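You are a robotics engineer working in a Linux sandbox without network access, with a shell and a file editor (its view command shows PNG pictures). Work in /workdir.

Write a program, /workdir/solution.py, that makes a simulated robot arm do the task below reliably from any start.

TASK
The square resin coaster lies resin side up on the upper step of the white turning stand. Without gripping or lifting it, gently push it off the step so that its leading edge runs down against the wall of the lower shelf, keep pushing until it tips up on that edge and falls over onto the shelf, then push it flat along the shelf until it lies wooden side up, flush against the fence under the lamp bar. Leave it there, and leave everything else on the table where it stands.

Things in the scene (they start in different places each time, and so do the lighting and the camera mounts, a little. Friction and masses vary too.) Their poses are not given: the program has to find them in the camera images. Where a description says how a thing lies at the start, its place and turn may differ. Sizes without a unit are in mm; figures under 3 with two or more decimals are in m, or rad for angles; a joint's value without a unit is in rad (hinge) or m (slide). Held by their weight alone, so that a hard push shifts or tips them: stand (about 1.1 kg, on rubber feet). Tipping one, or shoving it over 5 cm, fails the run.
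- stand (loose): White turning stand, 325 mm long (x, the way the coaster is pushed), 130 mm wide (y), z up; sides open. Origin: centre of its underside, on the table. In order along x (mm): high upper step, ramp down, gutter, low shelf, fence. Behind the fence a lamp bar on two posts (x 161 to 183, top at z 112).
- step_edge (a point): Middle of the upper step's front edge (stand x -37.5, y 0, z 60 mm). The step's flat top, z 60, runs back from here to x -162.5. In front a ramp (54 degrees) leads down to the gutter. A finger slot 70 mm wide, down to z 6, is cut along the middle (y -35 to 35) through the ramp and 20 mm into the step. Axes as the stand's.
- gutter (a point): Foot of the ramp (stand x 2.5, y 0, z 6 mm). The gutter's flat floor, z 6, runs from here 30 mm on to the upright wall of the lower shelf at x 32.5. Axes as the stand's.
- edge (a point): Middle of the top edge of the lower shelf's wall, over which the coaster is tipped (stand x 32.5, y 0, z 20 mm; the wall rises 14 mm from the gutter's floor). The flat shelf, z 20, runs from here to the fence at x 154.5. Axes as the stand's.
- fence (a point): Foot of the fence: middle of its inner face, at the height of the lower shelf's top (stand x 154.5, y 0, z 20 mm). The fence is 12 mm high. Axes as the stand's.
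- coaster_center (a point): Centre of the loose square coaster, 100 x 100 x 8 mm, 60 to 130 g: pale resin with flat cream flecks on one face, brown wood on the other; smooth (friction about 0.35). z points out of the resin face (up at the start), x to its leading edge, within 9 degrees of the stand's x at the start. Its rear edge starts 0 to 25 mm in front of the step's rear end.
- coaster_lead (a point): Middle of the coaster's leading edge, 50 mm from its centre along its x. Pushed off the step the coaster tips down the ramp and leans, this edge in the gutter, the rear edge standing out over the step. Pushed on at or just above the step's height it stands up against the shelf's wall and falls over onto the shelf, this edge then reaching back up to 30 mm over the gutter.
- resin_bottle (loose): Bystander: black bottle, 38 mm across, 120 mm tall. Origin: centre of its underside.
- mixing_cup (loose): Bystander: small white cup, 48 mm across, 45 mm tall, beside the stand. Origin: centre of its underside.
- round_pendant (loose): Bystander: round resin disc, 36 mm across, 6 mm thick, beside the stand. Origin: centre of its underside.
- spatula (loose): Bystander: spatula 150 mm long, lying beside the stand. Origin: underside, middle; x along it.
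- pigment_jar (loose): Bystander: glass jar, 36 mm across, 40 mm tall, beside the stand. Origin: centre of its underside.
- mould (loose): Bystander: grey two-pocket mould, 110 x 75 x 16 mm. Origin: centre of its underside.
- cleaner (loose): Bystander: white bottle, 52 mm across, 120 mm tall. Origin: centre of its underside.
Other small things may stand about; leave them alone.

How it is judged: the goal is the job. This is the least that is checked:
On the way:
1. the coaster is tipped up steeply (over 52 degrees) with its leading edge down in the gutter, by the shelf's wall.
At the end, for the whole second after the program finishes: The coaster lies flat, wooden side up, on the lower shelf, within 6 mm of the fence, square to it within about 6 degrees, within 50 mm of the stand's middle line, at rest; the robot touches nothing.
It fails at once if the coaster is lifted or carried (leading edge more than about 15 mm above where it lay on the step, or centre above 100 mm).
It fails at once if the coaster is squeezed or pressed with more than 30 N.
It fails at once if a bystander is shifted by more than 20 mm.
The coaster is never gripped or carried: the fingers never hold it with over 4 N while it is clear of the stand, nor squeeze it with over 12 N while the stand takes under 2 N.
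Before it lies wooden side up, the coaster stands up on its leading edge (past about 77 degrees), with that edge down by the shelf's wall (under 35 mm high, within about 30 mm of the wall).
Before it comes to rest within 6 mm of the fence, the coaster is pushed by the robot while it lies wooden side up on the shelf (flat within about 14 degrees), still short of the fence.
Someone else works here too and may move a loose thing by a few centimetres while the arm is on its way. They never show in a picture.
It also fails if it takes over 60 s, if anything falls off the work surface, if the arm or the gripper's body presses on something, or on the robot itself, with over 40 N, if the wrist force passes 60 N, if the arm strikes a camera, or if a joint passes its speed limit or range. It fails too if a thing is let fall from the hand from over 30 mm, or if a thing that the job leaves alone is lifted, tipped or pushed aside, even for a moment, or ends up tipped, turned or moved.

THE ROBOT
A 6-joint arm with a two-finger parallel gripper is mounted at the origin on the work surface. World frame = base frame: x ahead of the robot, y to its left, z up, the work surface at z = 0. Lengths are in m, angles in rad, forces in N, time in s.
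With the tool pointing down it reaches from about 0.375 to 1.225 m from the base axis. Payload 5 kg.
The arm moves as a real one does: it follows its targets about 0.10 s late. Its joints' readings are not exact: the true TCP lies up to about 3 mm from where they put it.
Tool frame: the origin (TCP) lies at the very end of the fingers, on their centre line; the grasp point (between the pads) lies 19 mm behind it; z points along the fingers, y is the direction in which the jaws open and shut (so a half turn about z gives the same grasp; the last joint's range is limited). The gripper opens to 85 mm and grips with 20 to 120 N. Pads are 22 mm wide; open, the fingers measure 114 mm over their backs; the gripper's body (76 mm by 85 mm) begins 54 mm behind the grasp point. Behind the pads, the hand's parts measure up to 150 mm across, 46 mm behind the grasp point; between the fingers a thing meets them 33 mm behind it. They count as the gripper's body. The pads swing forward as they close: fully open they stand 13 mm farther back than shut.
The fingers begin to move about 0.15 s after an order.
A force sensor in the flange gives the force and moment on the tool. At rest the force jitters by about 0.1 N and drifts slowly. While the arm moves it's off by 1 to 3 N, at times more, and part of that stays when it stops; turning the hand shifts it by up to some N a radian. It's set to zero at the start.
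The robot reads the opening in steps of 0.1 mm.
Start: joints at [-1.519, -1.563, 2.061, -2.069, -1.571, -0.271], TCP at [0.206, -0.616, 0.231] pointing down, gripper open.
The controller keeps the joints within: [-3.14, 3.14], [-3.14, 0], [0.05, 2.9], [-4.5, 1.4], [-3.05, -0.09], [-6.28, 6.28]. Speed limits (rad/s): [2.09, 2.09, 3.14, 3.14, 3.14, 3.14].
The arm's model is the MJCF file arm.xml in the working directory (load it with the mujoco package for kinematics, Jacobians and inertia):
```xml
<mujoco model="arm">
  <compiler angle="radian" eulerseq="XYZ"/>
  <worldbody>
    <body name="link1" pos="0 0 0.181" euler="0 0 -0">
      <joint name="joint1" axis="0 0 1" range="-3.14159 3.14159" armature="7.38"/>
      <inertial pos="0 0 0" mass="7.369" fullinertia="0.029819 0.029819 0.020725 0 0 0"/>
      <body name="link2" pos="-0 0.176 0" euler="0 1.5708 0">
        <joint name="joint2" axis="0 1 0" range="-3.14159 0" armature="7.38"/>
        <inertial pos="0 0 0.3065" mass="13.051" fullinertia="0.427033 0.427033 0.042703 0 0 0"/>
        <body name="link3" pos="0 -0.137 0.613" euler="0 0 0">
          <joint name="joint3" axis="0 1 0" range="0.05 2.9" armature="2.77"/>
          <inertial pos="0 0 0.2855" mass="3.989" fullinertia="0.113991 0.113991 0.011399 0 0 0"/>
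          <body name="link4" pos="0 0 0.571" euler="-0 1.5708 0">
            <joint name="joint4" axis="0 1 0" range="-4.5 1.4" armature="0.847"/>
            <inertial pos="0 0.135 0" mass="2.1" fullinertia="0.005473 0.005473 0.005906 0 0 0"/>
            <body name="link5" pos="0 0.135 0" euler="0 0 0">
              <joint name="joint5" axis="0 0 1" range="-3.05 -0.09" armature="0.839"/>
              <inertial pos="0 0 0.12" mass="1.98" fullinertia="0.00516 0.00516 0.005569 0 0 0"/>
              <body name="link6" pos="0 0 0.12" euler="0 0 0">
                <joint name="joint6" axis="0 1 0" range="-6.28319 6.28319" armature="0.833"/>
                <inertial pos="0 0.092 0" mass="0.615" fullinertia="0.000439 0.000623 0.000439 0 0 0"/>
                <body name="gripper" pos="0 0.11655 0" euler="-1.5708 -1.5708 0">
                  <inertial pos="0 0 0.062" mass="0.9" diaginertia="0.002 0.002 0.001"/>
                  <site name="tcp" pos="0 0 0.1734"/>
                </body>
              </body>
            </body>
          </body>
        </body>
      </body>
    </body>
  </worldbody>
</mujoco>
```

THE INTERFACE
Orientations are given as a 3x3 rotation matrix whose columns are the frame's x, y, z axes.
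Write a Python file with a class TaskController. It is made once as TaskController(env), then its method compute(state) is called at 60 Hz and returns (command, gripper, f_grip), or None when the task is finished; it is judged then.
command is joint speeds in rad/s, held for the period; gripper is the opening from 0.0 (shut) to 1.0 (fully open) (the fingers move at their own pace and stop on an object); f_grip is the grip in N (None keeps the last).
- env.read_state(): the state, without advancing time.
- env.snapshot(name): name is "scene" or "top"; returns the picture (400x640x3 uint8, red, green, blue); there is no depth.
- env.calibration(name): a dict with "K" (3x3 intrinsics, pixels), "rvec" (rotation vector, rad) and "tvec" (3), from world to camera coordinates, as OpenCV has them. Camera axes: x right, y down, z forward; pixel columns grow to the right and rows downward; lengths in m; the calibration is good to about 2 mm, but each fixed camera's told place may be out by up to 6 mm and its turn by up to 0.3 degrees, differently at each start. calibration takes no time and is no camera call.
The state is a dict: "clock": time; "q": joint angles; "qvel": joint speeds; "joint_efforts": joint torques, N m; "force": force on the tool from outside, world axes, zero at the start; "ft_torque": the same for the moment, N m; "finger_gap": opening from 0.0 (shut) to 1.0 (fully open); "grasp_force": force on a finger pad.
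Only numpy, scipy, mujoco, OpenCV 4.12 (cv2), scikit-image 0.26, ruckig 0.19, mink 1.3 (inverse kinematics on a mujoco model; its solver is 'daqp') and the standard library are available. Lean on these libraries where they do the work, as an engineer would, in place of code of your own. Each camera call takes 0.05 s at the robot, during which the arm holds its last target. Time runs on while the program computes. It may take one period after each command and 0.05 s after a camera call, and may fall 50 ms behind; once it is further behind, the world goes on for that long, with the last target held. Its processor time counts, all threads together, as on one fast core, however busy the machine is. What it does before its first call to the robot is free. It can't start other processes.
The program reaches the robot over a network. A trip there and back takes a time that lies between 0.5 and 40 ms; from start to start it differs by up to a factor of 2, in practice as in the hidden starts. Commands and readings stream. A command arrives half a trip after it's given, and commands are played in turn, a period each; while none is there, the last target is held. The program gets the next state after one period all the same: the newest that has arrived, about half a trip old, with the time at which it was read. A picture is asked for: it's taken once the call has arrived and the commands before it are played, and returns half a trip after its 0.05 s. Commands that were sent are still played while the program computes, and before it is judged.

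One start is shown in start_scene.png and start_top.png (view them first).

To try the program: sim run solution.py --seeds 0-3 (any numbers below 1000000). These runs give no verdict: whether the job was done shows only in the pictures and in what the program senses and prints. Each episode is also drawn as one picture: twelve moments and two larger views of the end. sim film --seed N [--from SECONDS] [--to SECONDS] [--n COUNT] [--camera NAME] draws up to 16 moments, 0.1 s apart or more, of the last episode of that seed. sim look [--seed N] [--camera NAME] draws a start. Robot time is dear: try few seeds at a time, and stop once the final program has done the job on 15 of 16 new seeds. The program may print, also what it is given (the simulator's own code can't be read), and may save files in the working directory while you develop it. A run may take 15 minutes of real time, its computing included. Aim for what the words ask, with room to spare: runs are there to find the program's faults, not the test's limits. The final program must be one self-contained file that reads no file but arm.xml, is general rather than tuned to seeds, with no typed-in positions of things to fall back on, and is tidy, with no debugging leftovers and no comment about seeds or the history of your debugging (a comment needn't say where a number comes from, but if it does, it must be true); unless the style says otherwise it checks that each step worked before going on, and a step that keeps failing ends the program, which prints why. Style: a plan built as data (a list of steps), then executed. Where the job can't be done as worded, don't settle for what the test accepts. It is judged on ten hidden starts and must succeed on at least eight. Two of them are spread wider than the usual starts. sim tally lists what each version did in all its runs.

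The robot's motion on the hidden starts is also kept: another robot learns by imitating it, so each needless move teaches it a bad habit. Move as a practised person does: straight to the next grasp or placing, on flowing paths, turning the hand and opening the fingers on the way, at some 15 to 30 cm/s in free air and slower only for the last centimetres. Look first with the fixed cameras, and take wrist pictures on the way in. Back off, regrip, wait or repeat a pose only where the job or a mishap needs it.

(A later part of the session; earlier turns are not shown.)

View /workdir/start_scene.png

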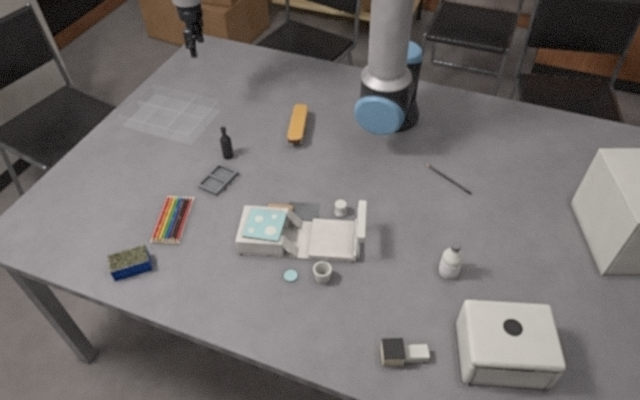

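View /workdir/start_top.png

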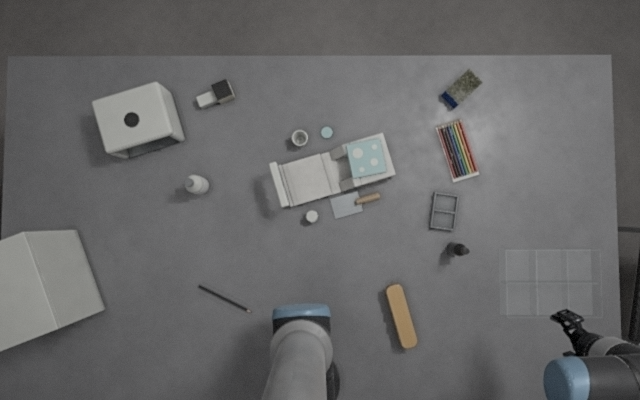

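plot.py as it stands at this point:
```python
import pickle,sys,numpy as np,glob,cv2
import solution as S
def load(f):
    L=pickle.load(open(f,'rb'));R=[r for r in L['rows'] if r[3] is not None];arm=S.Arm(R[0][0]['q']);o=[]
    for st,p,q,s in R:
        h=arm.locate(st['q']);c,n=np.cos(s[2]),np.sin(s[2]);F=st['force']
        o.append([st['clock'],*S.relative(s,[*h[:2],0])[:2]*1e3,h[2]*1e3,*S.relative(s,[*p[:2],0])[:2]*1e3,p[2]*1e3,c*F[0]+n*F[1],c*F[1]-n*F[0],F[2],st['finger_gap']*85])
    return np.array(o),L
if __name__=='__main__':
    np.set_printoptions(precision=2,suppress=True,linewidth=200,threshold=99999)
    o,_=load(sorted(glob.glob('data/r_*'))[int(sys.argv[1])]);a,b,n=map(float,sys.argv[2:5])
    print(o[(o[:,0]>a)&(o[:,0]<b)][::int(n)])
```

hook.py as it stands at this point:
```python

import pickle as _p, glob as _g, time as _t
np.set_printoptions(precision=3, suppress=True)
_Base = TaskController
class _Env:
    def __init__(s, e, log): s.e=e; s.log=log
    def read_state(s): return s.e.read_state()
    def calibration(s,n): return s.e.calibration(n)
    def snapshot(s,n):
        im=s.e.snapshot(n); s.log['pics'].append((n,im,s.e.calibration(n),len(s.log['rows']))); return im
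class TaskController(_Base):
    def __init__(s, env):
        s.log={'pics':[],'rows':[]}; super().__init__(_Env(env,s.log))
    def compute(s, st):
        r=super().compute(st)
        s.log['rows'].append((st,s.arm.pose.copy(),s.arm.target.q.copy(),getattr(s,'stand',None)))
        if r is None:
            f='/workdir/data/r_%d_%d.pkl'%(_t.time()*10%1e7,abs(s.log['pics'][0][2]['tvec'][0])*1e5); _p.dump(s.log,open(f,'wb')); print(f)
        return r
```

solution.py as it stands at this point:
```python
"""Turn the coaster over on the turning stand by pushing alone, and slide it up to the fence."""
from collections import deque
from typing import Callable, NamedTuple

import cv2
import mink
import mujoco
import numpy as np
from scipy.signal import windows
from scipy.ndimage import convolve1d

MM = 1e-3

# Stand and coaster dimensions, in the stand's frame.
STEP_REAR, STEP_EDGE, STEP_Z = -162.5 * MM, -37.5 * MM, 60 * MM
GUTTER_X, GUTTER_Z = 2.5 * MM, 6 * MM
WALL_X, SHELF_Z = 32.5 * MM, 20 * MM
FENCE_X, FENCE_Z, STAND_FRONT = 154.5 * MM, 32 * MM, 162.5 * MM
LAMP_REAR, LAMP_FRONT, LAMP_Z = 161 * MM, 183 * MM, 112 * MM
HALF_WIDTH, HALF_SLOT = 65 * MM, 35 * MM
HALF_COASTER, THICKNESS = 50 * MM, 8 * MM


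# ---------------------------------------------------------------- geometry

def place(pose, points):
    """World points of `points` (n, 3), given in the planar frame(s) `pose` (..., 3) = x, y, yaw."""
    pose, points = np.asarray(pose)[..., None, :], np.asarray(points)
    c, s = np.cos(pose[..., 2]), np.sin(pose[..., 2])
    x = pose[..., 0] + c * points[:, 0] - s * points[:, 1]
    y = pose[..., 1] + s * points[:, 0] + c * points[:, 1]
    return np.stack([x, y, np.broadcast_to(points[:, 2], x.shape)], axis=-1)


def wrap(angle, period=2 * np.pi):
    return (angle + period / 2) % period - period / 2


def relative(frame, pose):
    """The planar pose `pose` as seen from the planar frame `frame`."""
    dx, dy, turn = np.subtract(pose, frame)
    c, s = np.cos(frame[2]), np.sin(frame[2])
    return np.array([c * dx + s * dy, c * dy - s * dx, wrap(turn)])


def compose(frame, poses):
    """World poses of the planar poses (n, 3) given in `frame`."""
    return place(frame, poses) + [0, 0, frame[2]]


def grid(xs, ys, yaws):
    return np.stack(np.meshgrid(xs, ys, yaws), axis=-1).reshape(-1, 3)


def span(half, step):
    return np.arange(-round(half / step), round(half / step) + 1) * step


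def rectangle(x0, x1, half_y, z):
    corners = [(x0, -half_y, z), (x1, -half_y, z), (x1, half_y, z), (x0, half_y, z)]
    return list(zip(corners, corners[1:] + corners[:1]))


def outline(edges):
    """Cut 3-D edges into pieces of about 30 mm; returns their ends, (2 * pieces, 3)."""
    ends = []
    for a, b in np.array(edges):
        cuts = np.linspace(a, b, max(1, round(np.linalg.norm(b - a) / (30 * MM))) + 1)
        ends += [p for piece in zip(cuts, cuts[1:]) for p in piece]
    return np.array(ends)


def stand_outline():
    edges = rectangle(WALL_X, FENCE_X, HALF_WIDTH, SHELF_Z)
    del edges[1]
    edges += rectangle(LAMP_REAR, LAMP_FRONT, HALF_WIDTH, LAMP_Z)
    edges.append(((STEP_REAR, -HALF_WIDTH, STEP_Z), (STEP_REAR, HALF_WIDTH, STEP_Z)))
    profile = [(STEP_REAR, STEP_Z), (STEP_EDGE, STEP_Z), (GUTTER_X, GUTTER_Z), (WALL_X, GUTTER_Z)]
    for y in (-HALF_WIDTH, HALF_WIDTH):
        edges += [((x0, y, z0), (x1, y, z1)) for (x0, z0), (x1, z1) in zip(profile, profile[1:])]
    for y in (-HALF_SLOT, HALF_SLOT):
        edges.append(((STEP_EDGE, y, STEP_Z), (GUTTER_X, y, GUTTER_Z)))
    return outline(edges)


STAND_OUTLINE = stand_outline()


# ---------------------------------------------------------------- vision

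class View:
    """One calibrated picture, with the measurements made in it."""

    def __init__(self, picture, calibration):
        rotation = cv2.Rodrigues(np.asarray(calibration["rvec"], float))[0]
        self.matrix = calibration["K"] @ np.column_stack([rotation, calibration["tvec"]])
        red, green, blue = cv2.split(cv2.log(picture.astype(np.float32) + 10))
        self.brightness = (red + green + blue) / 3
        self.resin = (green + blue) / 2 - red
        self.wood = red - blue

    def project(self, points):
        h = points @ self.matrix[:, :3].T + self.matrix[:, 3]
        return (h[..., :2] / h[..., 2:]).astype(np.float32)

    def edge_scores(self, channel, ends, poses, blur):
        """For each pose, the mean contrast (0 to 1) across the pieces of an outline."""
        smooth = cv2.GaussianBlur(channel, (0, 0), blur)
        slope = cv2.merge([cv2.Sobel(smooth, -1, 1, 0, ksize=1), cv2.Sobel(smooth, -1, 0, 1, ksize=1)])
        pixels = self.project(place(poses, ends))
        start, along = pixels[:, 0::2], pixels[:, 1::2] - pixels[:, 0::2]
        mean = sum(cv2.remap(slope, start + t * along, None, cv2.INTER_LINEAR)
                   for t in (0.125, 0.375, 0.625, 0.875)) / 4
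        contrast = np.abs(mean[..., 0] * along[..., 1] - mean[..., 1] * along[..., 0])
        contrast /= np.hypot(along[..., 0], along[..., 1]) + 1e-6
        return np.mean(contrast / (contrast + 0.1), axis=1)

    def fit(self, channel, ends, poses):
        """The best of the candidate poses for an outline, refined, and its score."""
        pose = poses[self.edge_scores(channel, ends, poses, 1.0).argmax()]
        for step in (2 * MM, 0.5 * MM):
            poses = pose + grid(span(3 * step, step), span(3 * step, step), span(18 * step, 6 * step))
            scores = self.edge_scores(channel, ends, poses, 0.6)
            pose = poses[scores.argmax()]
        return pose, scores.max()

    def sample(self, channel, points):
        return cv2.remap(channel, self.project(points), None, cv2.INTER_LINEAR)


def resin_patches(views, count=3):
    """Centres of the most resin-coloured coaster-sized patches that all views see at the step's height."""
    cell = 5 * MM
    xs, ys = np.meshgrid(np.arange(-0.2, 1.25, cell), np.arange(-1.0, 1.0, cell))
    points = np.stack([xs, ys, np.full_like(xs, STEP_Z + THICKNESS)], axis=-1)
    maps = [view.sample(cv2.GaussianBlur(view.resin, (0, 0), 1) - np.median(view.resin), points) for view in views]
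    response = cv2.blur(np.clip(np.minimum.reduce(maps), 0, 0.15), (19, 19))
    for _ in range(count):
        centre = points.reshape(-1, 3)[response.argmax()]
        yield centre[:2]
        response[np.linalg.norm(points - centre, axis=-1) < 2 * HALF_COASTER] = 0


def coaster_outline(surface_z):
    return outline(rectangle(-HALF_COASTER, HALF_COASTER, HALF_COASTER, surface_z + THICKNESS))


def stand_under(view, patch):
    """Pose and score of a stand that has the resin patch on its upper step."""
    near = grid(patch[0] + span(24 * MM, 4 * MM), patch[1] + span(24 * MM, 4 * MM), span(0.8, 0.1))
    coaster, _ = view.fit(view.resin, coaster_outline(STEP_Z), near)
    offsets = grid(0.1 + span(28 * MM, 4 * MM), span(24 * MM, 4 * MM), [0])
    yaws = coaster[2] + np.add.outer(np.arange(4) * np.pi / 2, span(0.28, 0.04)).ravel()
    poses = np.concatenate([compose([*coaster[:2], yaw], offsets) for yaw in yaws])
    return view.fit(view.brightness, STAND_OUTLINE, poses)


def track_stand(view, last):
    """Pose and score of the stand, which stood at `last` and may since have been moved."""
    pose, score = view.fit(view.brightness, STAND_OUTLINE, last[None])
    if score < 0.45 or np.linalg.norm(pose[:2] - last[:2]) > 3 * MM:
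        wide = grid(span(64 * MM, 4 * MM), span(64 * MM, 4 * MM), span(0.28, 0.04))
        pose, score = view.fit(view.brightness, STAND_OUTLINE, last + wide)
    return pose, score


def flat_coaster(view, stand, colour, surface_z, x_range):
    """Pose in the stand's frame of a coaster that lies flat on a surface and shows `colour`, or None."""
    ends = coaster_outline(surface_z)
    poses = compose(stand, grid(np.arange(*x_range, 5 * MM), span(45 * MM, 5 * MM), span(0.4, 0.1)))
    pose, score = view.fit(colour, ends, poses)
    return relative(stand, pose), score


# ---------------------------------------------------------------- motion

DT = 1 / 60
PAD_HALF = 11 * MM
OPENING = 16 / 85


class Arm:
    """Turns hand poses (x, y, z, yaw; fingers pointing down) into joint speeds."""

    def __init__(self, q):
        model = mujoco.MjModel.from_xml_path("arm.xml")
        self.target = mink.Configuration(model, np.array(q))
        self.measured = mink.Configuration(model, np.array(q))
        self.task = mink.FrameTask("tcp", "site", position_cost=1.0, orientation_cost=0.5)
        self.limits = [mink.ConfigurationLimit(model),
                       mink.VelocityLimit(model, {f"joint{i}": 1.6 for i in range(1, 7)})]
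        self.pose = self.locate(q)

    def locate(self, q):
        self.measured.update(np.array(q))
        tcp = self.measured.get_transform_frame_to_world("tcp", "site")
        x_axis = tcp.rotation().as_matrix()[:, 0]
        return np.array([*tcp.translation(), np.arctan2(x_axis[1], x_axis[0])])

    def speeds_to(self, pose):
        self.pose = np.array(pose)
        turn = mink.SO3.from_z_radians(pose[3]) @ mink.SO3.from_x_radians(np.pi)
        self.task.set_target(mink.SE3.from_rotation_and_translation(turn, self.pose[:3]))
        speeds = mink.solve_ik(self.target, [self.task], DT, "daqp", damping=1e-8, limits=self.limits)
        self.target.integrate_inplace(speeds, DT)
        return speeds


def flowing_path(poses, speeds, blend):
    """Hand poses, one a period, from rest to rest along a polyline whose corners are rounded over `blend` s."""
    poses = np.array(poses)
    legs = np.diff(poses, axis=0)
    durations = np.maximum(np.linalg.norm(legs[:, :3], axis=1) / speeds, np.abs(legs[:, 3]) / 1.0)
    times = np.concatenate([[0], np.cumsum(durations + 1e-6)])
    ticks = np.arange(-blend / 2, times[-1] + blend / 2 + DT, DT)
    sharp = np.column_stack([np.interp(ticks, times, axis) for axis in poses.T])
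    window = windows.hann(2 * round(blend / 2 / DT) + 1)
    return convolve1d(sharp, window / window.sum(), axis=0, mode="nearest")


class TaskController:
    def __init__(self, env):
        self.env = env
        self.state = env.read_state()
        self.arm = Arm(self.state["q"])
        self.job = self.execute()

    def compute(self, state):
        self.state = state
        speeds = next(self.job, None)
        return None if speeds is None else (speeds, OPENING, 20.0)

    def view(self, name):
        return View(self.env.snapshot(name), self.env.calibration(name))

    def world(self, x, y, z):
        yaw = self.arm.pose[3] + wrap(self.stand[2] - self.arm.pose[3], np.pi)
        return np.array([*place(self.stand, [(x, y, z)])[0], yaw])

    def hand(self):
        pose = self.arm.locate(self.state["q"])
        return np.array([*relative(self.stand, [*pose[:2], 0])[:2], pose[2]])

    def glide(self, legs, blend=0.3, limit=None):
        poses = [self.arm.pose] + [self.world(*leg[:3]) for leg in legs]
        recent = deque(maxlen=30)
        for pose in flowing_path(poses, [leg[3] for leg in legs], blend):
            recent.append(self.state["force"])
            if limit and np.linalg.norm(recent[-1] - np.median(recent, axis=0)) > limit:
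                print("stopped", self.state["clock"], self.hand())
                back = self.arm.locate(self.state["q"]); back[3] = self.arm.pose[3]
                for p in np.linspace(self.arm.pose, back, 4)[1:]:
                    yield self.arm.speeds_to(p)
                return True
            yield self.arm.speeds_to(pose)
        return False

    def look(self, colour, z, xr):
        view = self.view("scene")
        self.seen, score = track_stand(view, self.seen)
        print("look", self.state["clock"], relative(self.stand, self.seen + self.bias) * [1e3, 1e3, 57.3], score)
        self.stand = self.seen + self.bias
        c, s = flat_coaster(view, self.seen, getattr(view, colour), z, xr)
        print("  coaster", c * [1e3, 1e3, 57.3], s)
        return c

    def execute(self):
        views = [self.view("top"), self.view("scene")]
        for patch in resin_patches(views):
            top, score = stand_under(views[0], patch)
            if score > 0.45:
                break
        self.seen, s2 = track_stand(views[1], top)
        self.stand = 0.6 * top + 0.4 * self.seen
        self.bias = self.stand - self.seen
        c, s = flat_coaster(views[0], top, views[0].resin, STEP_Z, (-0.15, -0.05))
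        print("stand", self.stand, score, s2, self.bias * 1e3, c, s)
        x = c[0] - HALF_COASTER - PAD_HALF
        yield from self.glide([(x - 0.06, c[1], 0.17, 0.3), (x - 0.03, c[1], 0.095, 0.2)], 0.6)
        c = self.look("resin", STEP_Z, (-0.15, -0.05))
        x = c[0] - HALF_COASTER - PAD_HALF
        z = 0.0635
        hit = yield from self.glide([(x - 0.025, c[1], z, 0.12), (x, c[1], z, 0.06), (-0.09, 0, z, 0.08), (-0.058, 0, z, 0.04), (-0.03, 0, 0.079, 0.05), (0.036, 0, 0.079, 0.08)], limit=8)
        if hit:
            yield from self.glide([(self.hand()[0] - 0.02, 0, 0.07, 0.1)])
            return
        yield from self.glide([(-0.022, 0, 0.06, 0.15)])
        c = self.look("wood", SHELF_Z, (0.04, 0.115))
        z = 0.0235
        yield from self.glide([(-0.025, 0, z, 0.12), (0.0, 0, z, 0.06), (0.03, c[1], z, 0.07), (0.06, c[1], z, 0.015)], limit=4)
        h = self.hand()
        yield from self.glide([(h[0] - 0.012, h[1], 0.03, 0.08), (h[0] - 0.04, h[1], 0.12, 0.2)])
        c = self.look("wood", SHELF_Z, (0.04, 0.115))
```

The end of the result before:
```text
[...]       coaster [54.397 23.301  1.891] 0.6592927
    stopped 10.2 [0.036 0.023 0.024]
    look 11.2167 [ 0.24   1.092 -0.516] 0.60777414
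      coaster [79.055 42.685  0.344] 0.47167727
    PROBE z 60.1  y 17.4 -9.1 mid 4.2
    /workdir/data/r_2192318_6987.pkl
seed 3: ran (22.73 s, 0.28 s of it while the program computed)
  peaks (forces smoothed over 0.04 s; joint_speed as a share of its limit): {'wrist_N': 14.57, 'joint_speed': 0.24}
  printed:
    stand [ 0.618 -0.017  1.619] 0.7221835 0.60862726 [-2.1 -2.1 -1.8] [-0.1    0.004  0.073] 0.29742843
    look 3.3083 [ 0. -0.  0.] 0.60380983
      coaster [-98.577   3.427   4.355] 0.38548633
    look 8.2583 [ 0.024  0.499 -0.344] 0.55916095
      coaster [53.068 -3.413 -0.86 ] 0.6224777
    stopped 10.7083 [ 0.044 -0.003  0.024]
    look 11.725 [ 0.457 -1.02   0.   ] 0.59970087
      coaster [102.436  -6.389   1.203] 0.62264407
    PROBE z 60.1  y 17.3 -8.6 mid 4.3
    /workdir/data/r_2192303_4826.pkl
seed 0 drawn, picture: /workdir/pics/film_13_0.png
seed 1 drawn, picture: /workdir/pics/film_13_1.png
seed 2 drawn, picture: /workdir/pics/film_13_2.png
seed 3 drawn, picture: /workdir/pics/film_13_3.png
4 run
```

```bash
cd /workdir; cat > fig.py <<'E'
import sys,glob,numpy as np,cv2
from plot import *
fs=sorted(glob.glob('data/r_*'))[-int(sys.argv[1]):];rows=[]
for f in fs:
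    o,L=load(f);im=np.full((330,900,3),255,np.uint8);T=float(sys.argv[2])
    for y in range(-10,16,5): cv2.line(im,(0,200-y*10),(900,200-y*10),(220,)*3,1)
    for t in range(int(T)): cv2.putText(im,str(t),(int(t/T*900),325),0,.4,(0,0,0))
    for c,col,k in((7,(0,0,255),10),(8,(0,160,0),10),(9,(255,0,0),10),(1,(0,0,0),.6),(3,(150,150,0),1)):
        cv2.polylines(im,[np.c_[o[:,0]/T*900,200-o[:,c]*k].astype(np.int32)],False,col,1)
    cv2.putText(im,f,(5,15),0,.5,(0,0,0))
    P=[]
    for n,p,cal,i in L['pics'][-2:]:
        v=S.View(p,cal);s=L['rows'][min(i,len(L['rows'])-1)][3];u=v.project(np.array([[s[0],s[1],.05]]))[0].astype(int)-[70,55]
        P.append(cv2.resize(p[u[1]:u[1]+110,u[0]:u[0]+140,::-1],None,fx=3,fy=3,interpolation=cv2.INTER_CUBIC))
    rows.append(np.hstack([im]+P))
cv2.imwrite('pics/F.png',np.vstack(rows))
E
python fig.py 4 13
```

View /workdir/pics/F.png

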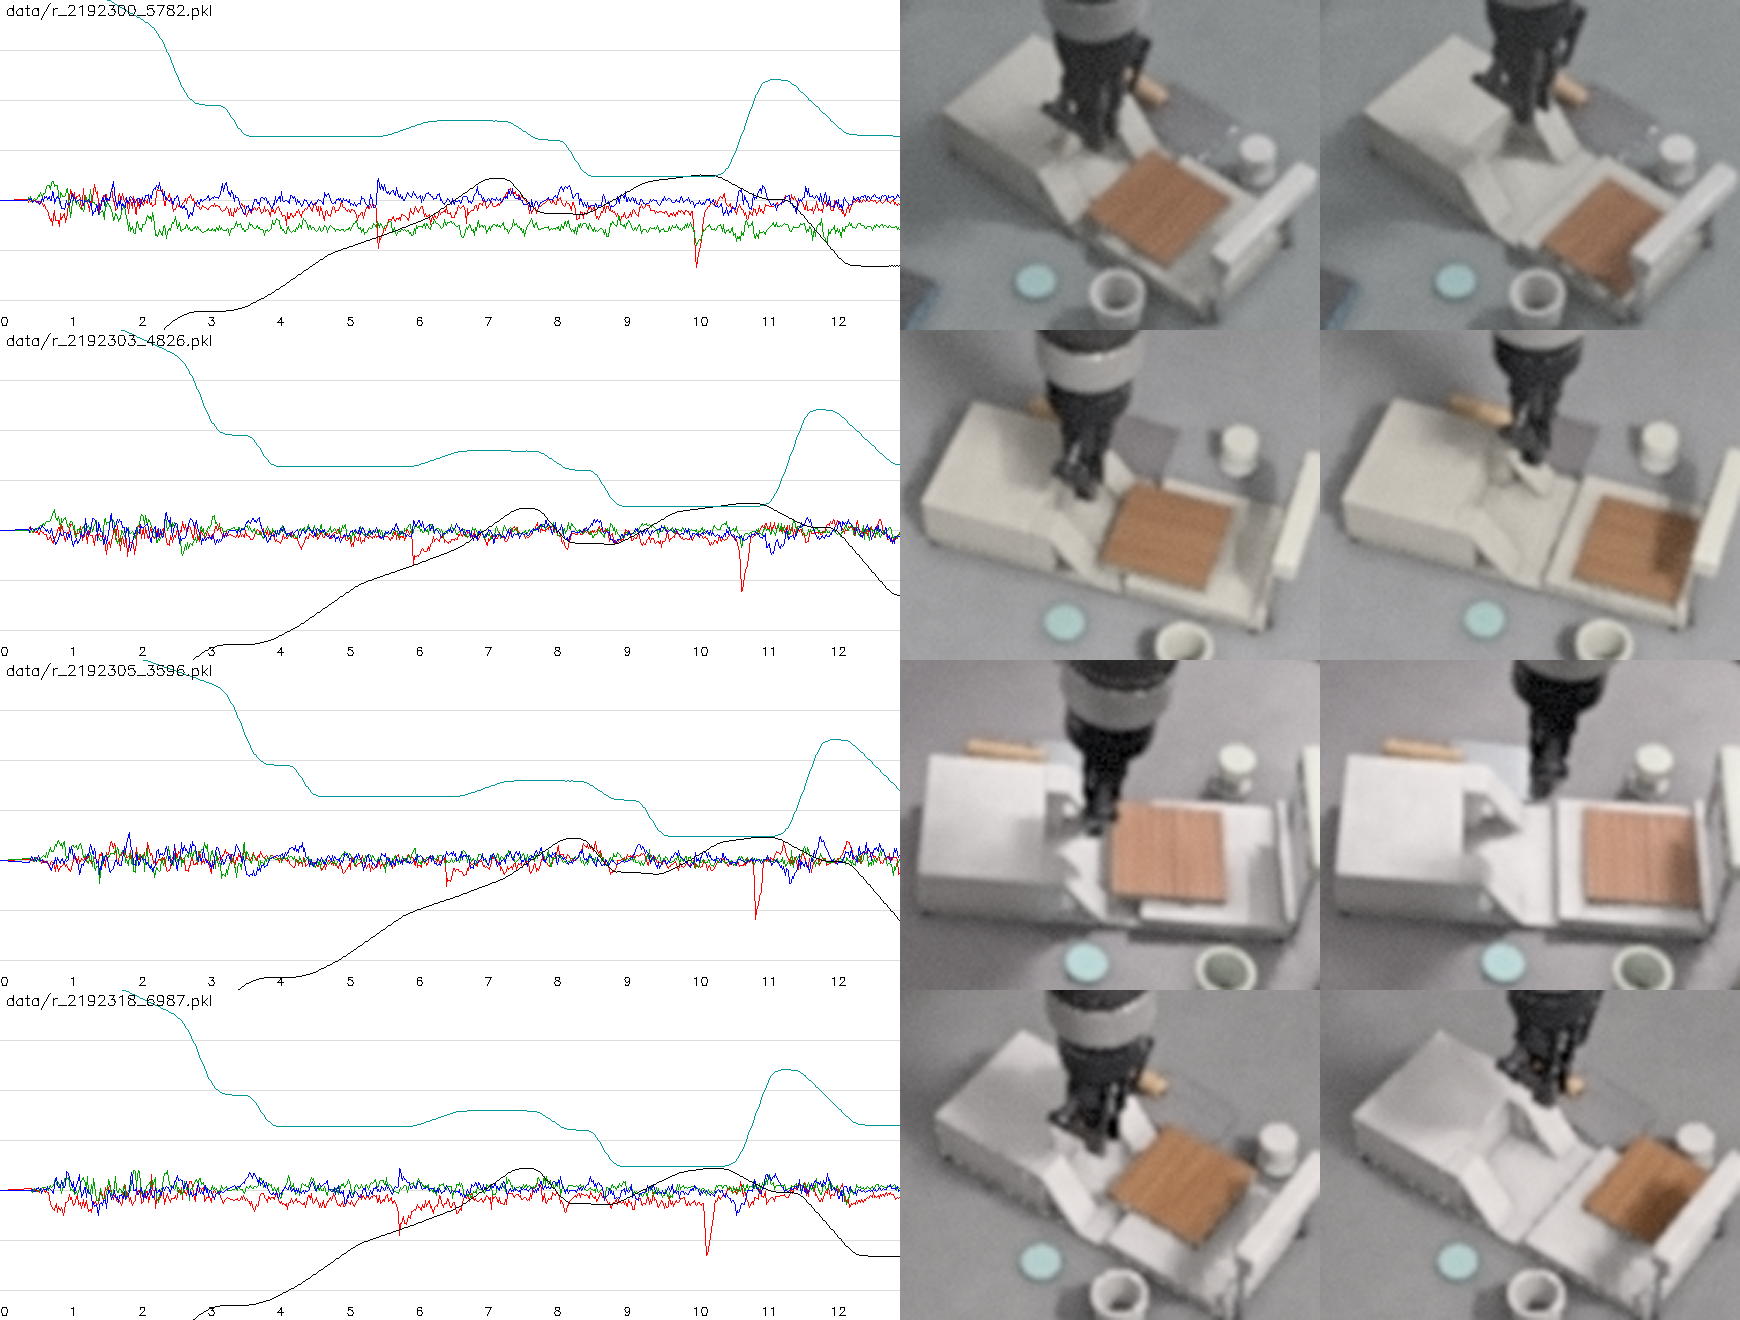

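```bash
cd /workdir; sim film --seed 2 --from 3.8 --to 8.2 --n 12
```

View /workdir/pics/part_2_0.png

```text
picture: /workdir/pics/part_1_2.png
```

```text
The path /workdir/pics/part_2_0.png does not exist. Please provide a valid path.
```

```bash
cd /workdir; python -c "
import cv2
im=cv2.imread('pics/part_1_2.png');print(im.shape)"
```

View /workdir/pics/part_1_2.png

```text
(675, 1200, 3)
```

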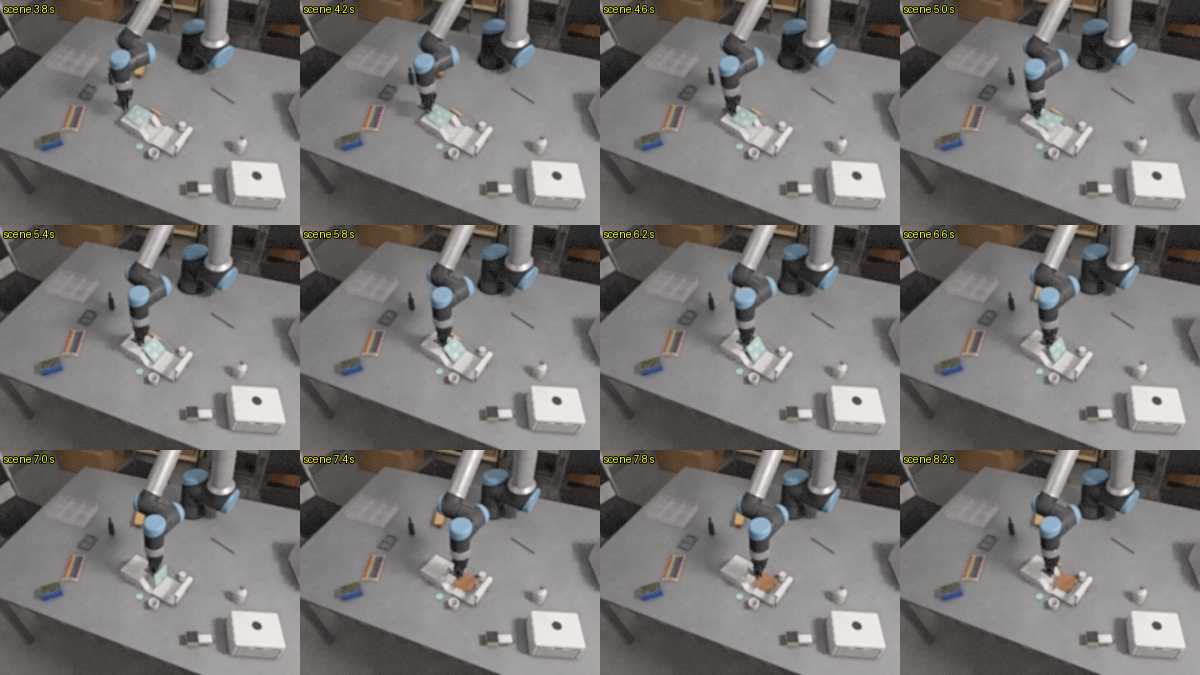

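```bash
cd /workdir; cat > solution.py <<'E'
"""Turn the coaster over on the turning stand by pushing alone, then slide it up to the fence.

The stand and the coaster are found by fitting their known outlines to the camera pictures.
PLAN lists the steps: each has the routes of the fingertips, in the stand's frame, and a check
that is made on a fresh picture. Lengths are in m; a planar pose is (x, y, yaw).
"""
from collections import deque
from dataclasses import dataclass
from typing import Callable, NamedTuple, Optional

import cv2
import mink
import mujoco
import numpy as np
from scipy.ndimage import convolve1d
from scipy.signal import windows

MM = 1e-3
DT = 1 / 60

# The stand, in its own frame, and the coaster.
STEP_REAR, STEP_EDGE, STEP_Z = -162.5 * MM, -37.5 * MM, 60 * MM
GUTTER_X, GUTTER_Z = 2.5 * MM, 6 * MM
WALL_X, SHELF_Z, FENCE_X = 32.5 * MM, 20 * MM, 154.5 * MM
LAMP_REAR, LAMP_FRONT, LAMP_Z = 161 * MM, 183 * MM, 112 * MM
HALF_WIDTH, HALF_SLOT = 65 * MM, 35 * MM
HALF_COASTER, THICKNESS = 50 * MM, 8 * MM

# The hand.
FULL_OPENING, HALF_PAD, FINGER_DEPTH = 85 * MM, 11 * MM, 14.5 * MM
GRIP_FORCE = 20.0
MAX_JOINT_SPEED, MAX_TURN_RATE = 1.6, 1.0


# ---------------------------------------------------------------- planar geometry

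def wrap(angle, period=2 * np.pi):
    return (angle + period / 2) % period - period / 2


def place(frame, points):
    """World points of `points` (n, 3), given in the planar frame or frames `frame` (..., 3)."""
    frame, points = np.asarray(frame)[..., None, :], np.asarray(points)
    c, s = np.cos(frame[..., 2]), np.sin(frame[..., 2])
    x = frame[..., 0] + c * points[:, 0] - s * points[:, 1]
    y = frame[..., 1] + s * points[:, 0] + c * points[:, 1]
    return np.stack([x, y, np.broadcast_to(points[:, 2], x.shape)], axis=-1)


def compose(frame, poses):
    """World poses of the planar poses (n, 3) given in `frame`."""
    return place(frame, poses) + [0, 0, frame[2]]


def relative(frame, pose):
    """The planar pose `pose` as seen from `frame`."""
    dx, dy, turn = np.subtract(pose, frame)
    c, s = np.cos(frame[2]), np.sin(frame[2])
    return np.array([c * dx + s * dy, c * dy - s * dx, wrap(turn)])


def span(half, step):
    return np.arange(-round(half / step), round(half / step) + 1) * step


def grid(xs, ys, yaws):
    return np.stack(np.meshgrid(xs, ys, yaws), axis=-1).reshape(-1, 3)


# ---------------------------------------------------------------- outlines

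def rectangle(x0, x1, half_y, z, front=True):
    """Edges of a level rectangle; the one at x1 only if `front`."""
    corners = [(x1, half_y, z), (x0, half_y, z), (x0, -half_y, z), (x1, -half_y, z)]
    return list(zip(corners, corners[1:] + (corners[:1] if front else [])))


def outline(edges):
    """Cut edges into pieces of about 30 mm and return the pieces' ends, (2 * pieces, 3)."""
    ends = []
    for a, b in np.array(edges):
        cuts = np.linspace(a, b, max(1, round(np.linalg.norm(b - a) / (30 * MM))) + 1)
        ends += [end for piece in zip(cuts, cuts[1:]) for end in piece]
    return np.array(ends)


def stand_outline():
    edges = rectangle(WALL_X, FENCE_X, HALF_WIDTH, SHELF_Z, front=False)
    edges += rectangle(STEP_REAR, STEP_EDGE, HALF_WIDTH, STEP_Z, front=False)
    edges += rectangle(LAMP_REAR, LAMP_FRONT, HALF_WIDTH, LAMP_Z)
    for y in (-HALF_WIDTH, -HALF_SLOT, HALF_SLOT, HALF_WIDTH):
        edges.append(((STEP_EDGE, y, STEP_Z), (GUTTER_X, y, GUTTER_Z)))
    for y in (-HALF_WIDTH, HALF_WIDTH):
        edges.append(((GUTTER_X, y, GUTTER_Z), (WALL_X, y, GUTTER_Z)))
    return outline(edges)


def coaster_outline(surface_z, front=True):
    return outline(rectangle(-HALF_COASTER, HALF_COASTER, HALF_COASTER, surface_z + THICKNESS, front))


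class Lie(NamedTuple):
    """A way in which the coaster lies flat on the stand, and how it then looks."""
    colour: str
    min_contrast: float
    outline: np.ndarray
    x_range: tuple


STAND_OUTLINE = stand_outline()
MIN_STAND_SCORE = 0.42
ON_STEP = Lie("resin", 0.03, coaster_outline(STEP_Z), (STEP_REAR + 10 * MM, STEP_EDGE - 10 * MM))
# The fence can hide the front edge of a coaster on the shelf, so that edge is left out.
ON_SHELF = Lie("wood", 0.2, coaster_outline(SHELF_Z, front=False), (WALL_X + 10 * MM, FENCE_X - 40 * MM))


# ---------------------------------------------------------------- vision

class View:
    """One calibrated picture. Its channels are logarithmic, so shade changes their contrasts little."""

    def __init__(self, picture, calibration):
        rotation = cv2.Rodrigues(np.asarray(calibration["rvec"], float))[0]
        self.matrix = calibration["K"] @ np.column_stack([rotation, calibration["tvec"]])
        red, green, blue = cv2.split(cv2.log(picture.astype(np.float32) + 10))
        self.channels = {"brightness": (red + green + blue) / 3,
                         "resin": (green + blue) / 2 - red,
                         "wood": red - blue}

    def project(self, points):
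        h = points @ self.matrix[:, :3].T + self.matrix[:, 3]
        return (h[..., :2] / h[..., 2:]).astype(np.float32)

    def sample(self, channel, points):
        """A channel's values, less its median, at world points (rows, columns, 3)."""
        smooth = cv2.GaussianBlur(self.channels[channel], (0, 0), 1.0)
        return cv2.remap(smooth - np.median(smooth[::4, ::4]), self.project(points), None, cv2.INTER_LINEAR)

    def edge_scores(self, channel, ends, poses, blur):
        """For each pose, the mean contrast (0 to 1) across the pieces of an outline."""
        smooth = cv2.GaussianBlur(self.channels[channel], (0, 0), blur)
        slope = cv2.merge([cv2.Sobel(smooth, -1, 1, 0, ksize=1), cv2.Sobel(smooth, -1, 0, 1, ksize=1)])
        pixels = self.project(place(poses, ends))
        start, along = pixels[:, 0::2], pixels[:, 1::2] - pixels[:, 0::2]
        mean = sum(cv2.remap(slope, start + share * along, None, cv2.INTER_LINEAR)
                   for share in (0.125, 0.375, 0.625, 0.875)) / 4
        contrast = np.abs(mean[..., 0] * along[..., 1] - mean[..., 1] * along[..., 0])
        contrast /= np.hypot(along[..., 0], along[..., 1]) + 1e-6
        return np.mean(contrast / (contrast + 0.1), axis=1)

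    def fit(self, channel, ends, poses):
        """The best of the candidate poses for an outline, refined, and its score."""
        pose = poses[self.edge_scores(channel, ends, poses, 1.0).argmax()]
        for step, turn in ((2 * MM, 0.012), (0.5 * MM, 0.003)):
            poses = pose + grid(span(3 * step, step), span(3 * step, step), span(3 * turn, turn))
            scores = self.edge_scores(channel, ends, poses, 0.6)
            pose = poses[scores.argmax()]
        return pose, scores.max()


def resin_patches(views, count=3):
    """Centres of the most resin-coloured coaster-sized patches that all views see at the step's height."""
    xs, ys = np.meshgrid(np.arange(-0.2, 1.25, 5 * MM), np.arange(-1.0, 1.0, 5 * MM))
    points = np.stack([xs, ys, np.full_like(xs, STEP_Z + THICKNESS)], axis=-1)
    resin = np.minimum.reduce([view.sample("resin", points) for view in views])
    response = cv2.blur(np.clip(resin, 0, 0.15), (19, 19))
    for _ in range(count):
        centre = points.reshape(-1, 3)[response.argmax()]
        yield centre[:2]
        response[np.linalg.norm(points - centre, axis=-1) < 2 * HALF_COASTER] = 0


def stand_under(view, patch):
    """Pose and score of a stand, facing any way, that has the resin patch on its upper step."""
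    near = grid(patch[0] + span(24 * MM, 4 * MM), patch[1] + span(24 * MM, 4 * MM), span(0.8, 0.1))
    coaster, _ = view.fit(ON_STEP.colour, ON_STEP.outline, near)
    offsets = grid(span(28 * MM, 4 * MM) - (STEP_REAR + STEP_EDGE) / 2, span(28 * MM, 4 * MM), [0])
    yaws = coaster[2] + np.add.outer(np.arange(4) * np.pi / 2, span(0.32, 0.04)).ravel()
    poses = np.concatenate([compose([*coaster[:2], yaw], offsets) for yaw in yaws])
    return view.fit("brightness", STAND_OUTLINE, poses)


def stand_near(view, guess, reach=0.0):
    """Pose and score of the stand, sought within `reach` of a guess and with a turn in proportion."""
    offsets = grid(span(reach, 4 * MM), span(reach, 4 * MM), span(4 * reach, 0.04))
    return view.fit("brightness", STAND_OUTLINE, guess + offsets)


def find_coaster(view, stand, lie):
    """The coaster's pose in the stand's frame, or None if it does not lie in this way."""
    poses = compose(stand, grid(np.arange(*lie.x_range, 5 * MM), span(45 * MM, 5 * MM), span(0.6, 0.1)))
    pose, _ = view.fit(lie.colour, lie.outline, poses)
    rims = np.array([place(pose, lie.outline * [scale, scale, 1]) for scale in (0.85, 1.2)])
    inside, outside = view.sample(lie.colour, rims)
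    return relative(stand, pose) if np.percentile(inside - outside, 35) > lie.min_contrast else None


@dataclass
class Scene:
    """What is known so far. All but `stand` is in the stand's frame."""
    stand: Optional[np.ndarray] = None
    stand_seen: bool = False
    coaster: Optional[np.ndarray] = None    # where it was last seen lying flat
    lie: Optional[Lie] = None               # None if it is not seen lying flat now
    hand: Optional[np.ndarray] = None       # the fingertips: x, y, z
    blocked: Optional[np.ndarray] = None    # where a force stopped the fingertips in the last try
    height_trim: float = 0.0                # learnt from pushes that ran too low or too high
    attempt: int = 0


class Eyes:
    """Keeps the scene up to date: with both cameras at first, then with the one the arm does not block."""

    def __init__(self, env):
        self.env = env
        self.stand = None           # as the scene camera places it
        self.correction = None      # from there to where both cameras together place it
        self.clear_score = None     # of the stand's outline with nothing in the way

    def view(self, name):
        return View(self.env.snapshot(name), self.env.calibration(name))

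    def survey(self, scene):
        top, side = self.view("top"), self.view("scene")
        for patch in resin_patches([top, side]):
            from_top, top_score = stand_under(top, patch)
            self.stand, self.clear_score = stand_near(side, from_top, 28 * MM)
            if min(top_score, self.clear_score) > MIN_STAND_SCORE:
                self.correction = 0.6 * (from_top - self.stand)
                self.record(scene, side, (ON_STEP,))
                return

    def follow(self, scene):
        side = self.view("scene")
        pose, score = stand_near(side, self.stand)
        if score < 0.85 * self.clear_score or np.linalg.norm(pose[:2] - self.stand[:2]) > 3 * MM:
            pose, score = stand_near(side, self.stand, 72 * MM)
        scene.stand_seen, scene.lie = False, None
        if score > MIN_STAND_SCORE:
            self.stand = pose
            self.record(scene, side, (ON_SHELF, ON_STEP))

    def record(self, scene, view, lies):
        scene.stand, scene.stand_seen = self.stand + self.correction, True
        for lie in lies:
            coaster = find_coaster(view, self.stand, lie)
            if coaster is not None:
                scene.coaster, scene.lie = coaster, lie
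                return


# ---------------------------------------------------------------- the plan

class Fingers(NamedTuple):
    gap: float
    setback: float      # how far behind the TCP the fingertips end at this gap


class Leg(NamedTuple):
    """A straight stretch of the fingertips' route, up to a point in the stand's frame."""
    x: float
    y: float
    z: float
    speed: float
    force_limit: float = 8.0


class Route(NamedTuple):
    legs: list
    blend: float = 0.3  # seconds over which speed and direction change


class Step(NamedTuple):
    name: str
    fingers: Fingers
    routes: tuple       # functions of the scene, each giving a Route
    look: Callable
    check: Callable     # function of the scene, giving what is wrong, or None
    tries: int = 3


# Two fingers well apart square the coaster as they push it; close together they fit the slot.
SPREAD = Fingers(gap=40 * MM, setback=1.8 * MM)
NARROW = Fingers(gap=16 * MM, setback=0.0)

TRAVEL_Z = 170 * MM             # over the bottles
CLEAR_Z = 120 * MM              # over the coaster even when it stands on edge
HOVER_Z = 90 * MM               # over the coaster on the step
TIPPING_Z = 79 * MM             # the standing coaster's top edge stays below the finger linkage
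PUSH_HEIGHT = 3.5 * MM          # of the fingertips above the surface the coaster lies on
RUN_UP = 22 * MM                # room for camera error and for levelling out before contact
TRIM = 2 * MM

# Places of the fingertips along the stand.
DROP_X = STEP_EDGE - HALF_COASTER - HALF_PAD    # the coaster's centre reaches the step's edge
LEAN_X = -55 * MM                               # they have met the leaning coaster
STEEP_X = -28 * MM                              # it has risen past 60 degrees
TOPPLED_X = 40 * MM                             # it is past its balance
SLOT_X = GUTTER_X - HALF_PAD - 18 * MM          # behind it, wherever it falls
FLUSH_X = FENCE_X - 2 * HALF_COASTER - HALF_PAD  # it touches the fence


def contact_point(scene, fingers):
    """Where the fingertips are when, in line with the middle of the coaster's rear edge, they touch it."""
    x, y, _ = place(scene.coaster, [(-HALF_COASTER, 0, 0)])[0]
    return x - HALF_PAD - (fingers.gap / 2 + FINGER_DEPTH) * abs(np.tan(scene.coaster[2])), y


def approach(scene):
    x, y = contact_point(scene, SPREAD)
    return Route([Leg(x - RUN_UP - 35 * MM, y, TRAVEL_Z, 0.3, force_limit=15.0),
                  Leg(x - RUN_UP - 5 * MM, y, HOVER_Z, 0.2, force_limit=15.0)], blend=0.5)


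def hop_to(scene, x, y, z):
    """Legs that take the fingertips up from where they are, and across to above (x, y)."""
    return [Leg(scene.hand[0] - 3 * MM, scene.hand[1], z, 0.15), Leg(x, y, z, 0.2)]


def push_over(scene):
    """One stroke: off the step, up on edge against the wall, and over onto the shelf."""
    z, y = STEP_Z + PUSH_HEIGHT, scene.hand[1]
    if scene.lie is ON_STEP:
        x, start_y = contact_point(scene, SPREAD)
        drop_x = max(DROP_X, x) + 10 * MM
        steer = 0.2 * (drop_x - x)
        y = start_y - np.clip(start_y, -steer, steer)
        legs = hop_to(scene, x - RUN_UP, start_y, HOVER_Z) if scene.attempt else []
        legs += [Leg(x - RUN_UP, start_y, z, 0.12), Leg(x, start_y, z, 0.07), Leg(drop_x, y, z, 0.08),
                 Leg(LEAN_X, y, z, 0.04), Leg(STEEP_X, y, TIPPING_Z, 0.055)]
    elif scene.blocked is not None:
        # The leaning coaster's edge sticks on the fingers: rise with it, so that it need not slide.
        x, _, z = scene.hand + [10 * MM, 0, 12 * MM]
        legs = [Leg(x, y, z, 0.03), Leg(max(x, STEEP_X), y, max(z, TIPPING_Z), 0.055)]
    else:
        legs = hop_to(scene, DROP_X, y, CLEAR_Z)
        legs += [Leg(DROP_X, y, z, 0.12), Leg(LEAN_X, y, z, 0.04), Leg(STEEP_X, y, TIPPING_Z, 0.055)]
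    return Route(legs + [Leg(TOPPLED_X + scene.attempt * 8 * MM, y, legs[-1].z, 0.08)])


def push_to_fence(scene):
    """Down behind the coaster, then straight on until the fence pushes back."""
    x, y = contact_point(scene, NARROW)
    z, start_x = SHELF_Z + PUSH_HEIGHT, max(SLOT_X, x - RUN_UP)
    if start_x < GUTTER_X + HALF_PAD:
        y = np.clip(y, -3 * MM, 3 * MM)     # the fingers go down between the sides of the slot
    return Route([Leg(start_x + 3 * MM, y, STEP_Z + 5 * MM, 0.18), Leg(start_x, y, z, 0.13),
                  Leg(max(start_x, FLUSH_X - 12 * MM), y, z, 0.07),
                  Leg(FLUSH_X + 16 * MM, y, z, 0.015, force_limit=3.5)])


def withdraw(scene):
    x, y, z = scene.hand
    return Route([Leg(x - 10 * MM, y, z + 6 * MM, 0.08, force_limit=15.0),
                  Leg(x - 25 * MM, y, HOVER_Z, 0.2, force_limit=15.0)])


def check_on_step(scene):
    if scene.lie is not ON_STEP:
        return "no coaster is seen resin side up on the step"
    return None


def check_turned_over(scene):
    if scene.lie is ON_STEP:
        scene.height_trim += -TRIM if scene.blocked is None else TRIM
        return "the coaster is still on the step"
    if scene.lie is not ON_SHELF:
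        return "the coaster is not seen wooden side up on the shelf"
    return None


def check_flush(scene):
    if scene.lie is not ON_SHELF:
        return "the coaster is not seen wooden side up on the shelf"
    gap, skew = FENCE_X - HALF_COASTER - scene.coaster[0], np.degrees(scene.coaster[2])
    if gap < 4 * MM and abs(skew) < 4:
        return None
    if scene.blocked is None:
        scene.height_trim -= TRIM           # the fingers passed over the coaster
    elif abs(scene.blocked[0] + HALF_PAD - WALL_X) < 12 * MM:
        scene.height_trim += TRIM           # they ran into the shelf's wall
    return f"the coaster is {gap / MM:.0f} mm from the fence and turned by {skew:.0f} degrees"


PLAN = [
    Step("find the stand and the coaster", SPREAD, (), Eyes.survey, check_on_step),
    Step("bring the fingers behind the coaster", SPREAD, (approach,), Eyes.follow, check_on_step),
    Step("push it off the step and tip it over", SPREAD, (push_over,), Eyes.follow, check_turned_over, tries=4),
    Step("push it up to the fence", NARROW, (push_to_fence, withdraw), Eyes.follow, check_flush),
]


# ---------------------------------------------------------------- motion

class Arm:
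    """Turns hand poses (x, y, z, yaw, with the fingers pointing down) into joint speeds."""

    def __init__(self, q):
        model = mujoco.MjModel.from_xml_path("arm.xml")
        self.target = mink.Configuration(model, np.array(q))
        self.measured = mink.Configuration(model, np.array(q))
        self.task = mink.FrameTask("tcp", "site", position_cost=1.0, orientation_cost=0.5)
        speed_limits = {model.joint(i).name: MAX_JOINT_SPEED for i in range(model.njnt)}
        self.limits = [mink.ConfigurationLimit(model), mink.VelocityLimit(model, speed_limits)]
        self.pose = self.locate(q)

    def locate(self, q):
        self.measured.update(np.array(q))
        tcp = self.measured.get_transform_frame_to_world("tcp", "site")
        x_axis = tcp.rotation().as_matrix()[:, 0]
        return np.array([*tcp.translation(), np.arctan2(x_axis[1], x_axis[0])])

    def speeds_to(self, pose):
        self.pose = np.array(pose)
        turn = mink.SO3.from_z_radians(pose[3]) @ mink.SO3.from_x_radians(np.pi)
        self.task.set_target(mink.SE3.from_rotation_and_translation(turn, self.pose[:3]))
        speeds = mink.solve_ik(self.target, [self.task], DT, "daqp", damping=1e-8, limits=self.limits)
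        self.target.integrate_inplace(speeds, DT)
        return speeds


def flowing_path(poses, speeds, blend):
    """Hand poses, one a period, from rest to rest along a polyline with rounded corners, and the leg of each."""
    moves = np.diff(poses, axis=0)
    durations = np.maximum(np.linalg.norm(moves[:, :3], axis=1) / speeds, np.abs(moves[:, 3]) / MAX_TURN_RATE)
    times = np.concatenate([[0], np.cumsum(durations + 1e-6)])
    ticks = np.arange(-blend / 2, times[-1] + blend / 2 + DT, DT)
    sharp = np.column_stack([np.interp(ticks, times, axis) for axis in poses.T])
    window = windows.hann(2 * round(blend / 2 / DT) + 1)
    smooth = convolve1d(sharp, window / window.sum(), axis=0, mode="nearest")
    return zip(smooth, np.searchsorted(times[1:-1], ticks))


class TaskController:
    def __init__(self, env):
        self.state = env.read_state()
        self.arm = Arm(self.state["q"])
        self.eyes = Eyes(env)
        self.scene = Scene()
        self.fingers = PLAN[0].fingers
        self.job = self.execute(PLAN)

    def compute(self, state):
        self.state = state
        speeds = next(self.job, None)
        return None if speeds is None else (speeds, self.fingers.gap / FULL_OPENING, GRIP_FORCE)

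    def execute(self, plan):
        """Yield the joint speeds that carry out the plan, trying each step until its check passes."""
        for step in plan:
            self.fingers = step.fingers
            for self.scene.attempt in range(step.tries):
                for index, route in enumerate(step.routes):
                    self.scene.hand = self.fingertips()
                    blocked = yield from self.travel(route(self.scene))
                    if index == 0:
                        self.scene.blocked = blocked
                yield from self.observe(step.look)
                fault = step.check(self.scene) if self.scene.stand_seen else "the stand is not seen"
                if fault is None:
                    break
                print(f"{step.name}, try {self.scene.attempt + 1}: {fault}")
            else:
                print(f"Giving up: could not {step.name}: {fault}.")
                return
        print("Done: the coaster lies wooden side up against the fence.")

    def observe(self, look):
        """Look; if the coaster is not seen lying flat, give it a moment to settle and look again."""
        look(self.eyes, self.scene)
        if self.scene.lie is None:
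            for _ in range(round(0.3 / DT)):
                yield np.zeros(6)
            look(self.eyes, self.scene)

    def fingertips(self):
        """Where the fingertips are, in the stand's frame."""
        x, y, z, _ = self.arm.locate(self.state["q"])
        return np.array([*relative(self.scene.stand, [x, y, 0])[:2],
                         z + self.fingers.setback - self.scene.height_trim])

    def travel(self, route):
        """Follow a route with the jaws across the stand. Returns where a force stopped it, or None."""
        points = place(self.scene.stand, [leg[:3] for leg in route.legs])
        points[:, 2] += self.scene.height_trim - self.fingers.setback
        yaw = self.arm.pose[3] + wrap(self.scene.stand[2] - self.arm.pose[3], np.pi)
        poses = np.array([self.arm.pose] + [[*point, yaw] for point in points])
        forces = deque(maxlen=round(0.5 / DT))    # the sensor's offset wanders: compare with the recent past
        for pose, leg in flowing_path(poses, [leg.speed for leg in route.legs], route.blend):
            forces.append(self.state["force"])
            if np.linalg.norm(forces[-1] - np.median(forces, axis=0)) > route.legs[leg].force_limit:
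                blocked = self.fingertips()
                yield from self.ease_off()
                return blocked
            yield self.arm.speeds_to(pose)
        return None

    def ease_off(self):
        """Take the target, which runs ahead of the arm, back to where the arm is."""
        here = [*self.arm.locate(self.state["q"])[:3], self.arm.pose[3]]
        for pose in np.linspace(self.arm.pose, here, 4)[1:]:
            yield self.arm.speeds_to(pose)
E
cat > hook.py <<'E'

import pickle as _p, glob as _g, time as _t
np.set_printoptions(precision=1, suppress=True)
_Base = TaskController
class _Env:
    def __init__(s, e, log): s.e=e; s.log=log
    def read_state(s): return s.e.read_state()
    def calibration(s,n): return s.e.calibration(n)
    def snapshot(s,n):
        im=s.e.snapshot(n); s.log['pics'].append((n,im,s.e.calibration(n),len(s.log['rows']))); return im
class TaskController(_Base):
    def __init__(s, env):
        s.log={'pics':[],'rows':[]}; super().__init__(_Env(env,s.log))
    def observe(s, look):
        old=s.scene.stand
        yield from super().observe(look)
        c=s.scene;k=[1e3,1e3,57.3]
        print('  t %.1f'%s.state['clock'],'stand',c.stand*k if old is None else relative(old,c.stand)*k,c.lie and c.lie.colour,c.coaster*k,'blocked',None if c.blocked is None else c.blocked*1e3)
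    def compute(s, st):
        r=super().compute(st)
        s.log['rows'].append((st,s.arm.pose.copy(),s.arm.target.q.copy(),s.scene.stand))
        if r is None:
            f='/workdir/data/r_%d_%d.pkl'%(_t.time()*10%1e7,abs(s.log['pics'][0][2]['tvec'][0])*1e5); _p.dump(s.log,open(f,'wb')); print(f)
        return r
E
cat > probe.py <<'E'

_B2 = TaskController
class TaskController(_B2):
    def execute(s, plan):
        yield from super().execute(plan)
        s.fingers=SPREAD
        yield from s.travel(Route([Leg(-.11,0,.09,.2),Leg(-.11,0,.065,.15)]))
        for _ in range(10): yield np.zeros(6)
        b=yield from s.travel(Route([Leg(-.11,0,.054,.005,2.5)],.1))
        print('PROBE z %.2f'%(b[2]*1e3))
E
cat > off.py <<'E'
import pickle,glob,time,numpy as np,solution as S
np.set_printoptions(precision=1,suppress=True);k=[1e3,1e3,57.3]
class E:
    def __init__(s,d): s.d=d
    def snapshot(s,n): return s.d[n][0]
    def calibration(s,n): return s.d[n+'_cal']
for f in sorted(glob.glob('data/g*')):
    e=S.Eyes(E(pickle.load(open(f,'rb'))));sc=S.Scene();t=time.process_time();e.survey(sc);t=time.process_time()-t
    v=e.view('scene');true=e.stand.copy();worst=0;bad=0;rng=np.random.default_rng(0)
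    for dx in list(range(-60,-7,4))+list(range(8,61,4)):
        for dy in (0,):
            p,s=S.stand_near(v,S.compose(true,[(dx/1e3,0,0)])[0])
            if np.linalg.norm(p[:2]-true[:2])>.004: worst=max(worst,s/e.clear_score)
    t2=time.process_time()
    for i in range(6):
        e.stand=true+rng.uniform(-1,1,3)*[.06,.06,.25];e.follow(sc);bad=max(bad,np.linalg.norm(e.stand[:2]-true[:2]))
    print(f,sc.stand*k,e.correction*k,sc.coaster*k,'score %.2f t %.2f wrong-ratio %.2f  track err %.1f t %.2f'%(e.clear_score,t,worst,bad*1e3,(time.process_time()-t2)/6))
E
python off.py
```

```text
data/g00.pkl [590.  -86.9  73. ] [ 8.4  0.  -0.1] [-93.8   7.5   5. ] score 0.61 t 0.23 wrong-ratio 0.90  track err 0.3 t 0.15
data/g01.pkl [598.8 180.5 105.4] [-6.6  3.9 -0.1] [-102.4   -4.5   -0.7] score 0.66 t 0.13 wrong-ratio 0.89  track err 0.3 t 0.15
data/g02.pkl [647.6  -8.7  76. ] [ 3.  -4.2  0. ] [-97.1   3.5  -8.3] score 0.66 t 0.13 wrong-ratio 0.91  track err 0.5 t 0.15
data/g03.pkl [617.4 -16.4  92.7] [-2.4 -2.1 -0.1] [-98.6   3.1   4.2] score 0.61 t 0.13 wrong-ratio 0.85  track err 0.4 t 0.14
data/g04.pkl [636.8  66.4  75.3] [ 0.9 -0.9 -0.5] [-96.9  -5.4  -5.6] score 0.58 t 0.14 wrong-ratio 0.92  track err 0.4 t 0.15
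data/g05.pkl [573.2 131.7  82.5] [ 0.3  1.5 -0.2] [-111.9   -5.4   -8.3] score 0.68 t 0.14 wrong-ratio 0.88  track err 0.5 t 0.15
data/g06.pkl [522.5  58.5  86.1] [-4.2 -1.2 -0.2] [-89.1   1.4  -3.3] score 0.62 t 0.14 wrong-ratio 0.90  track err 0.4 t 0.15
data/g07.pkl [515.4 170.8  80.6] [ 1.8 -3.9  0.1] [-103.9    9.3    5. ] score 0.54 t 0.14 wrong-ratio 0.88  track err 0.4 t 0.15
```

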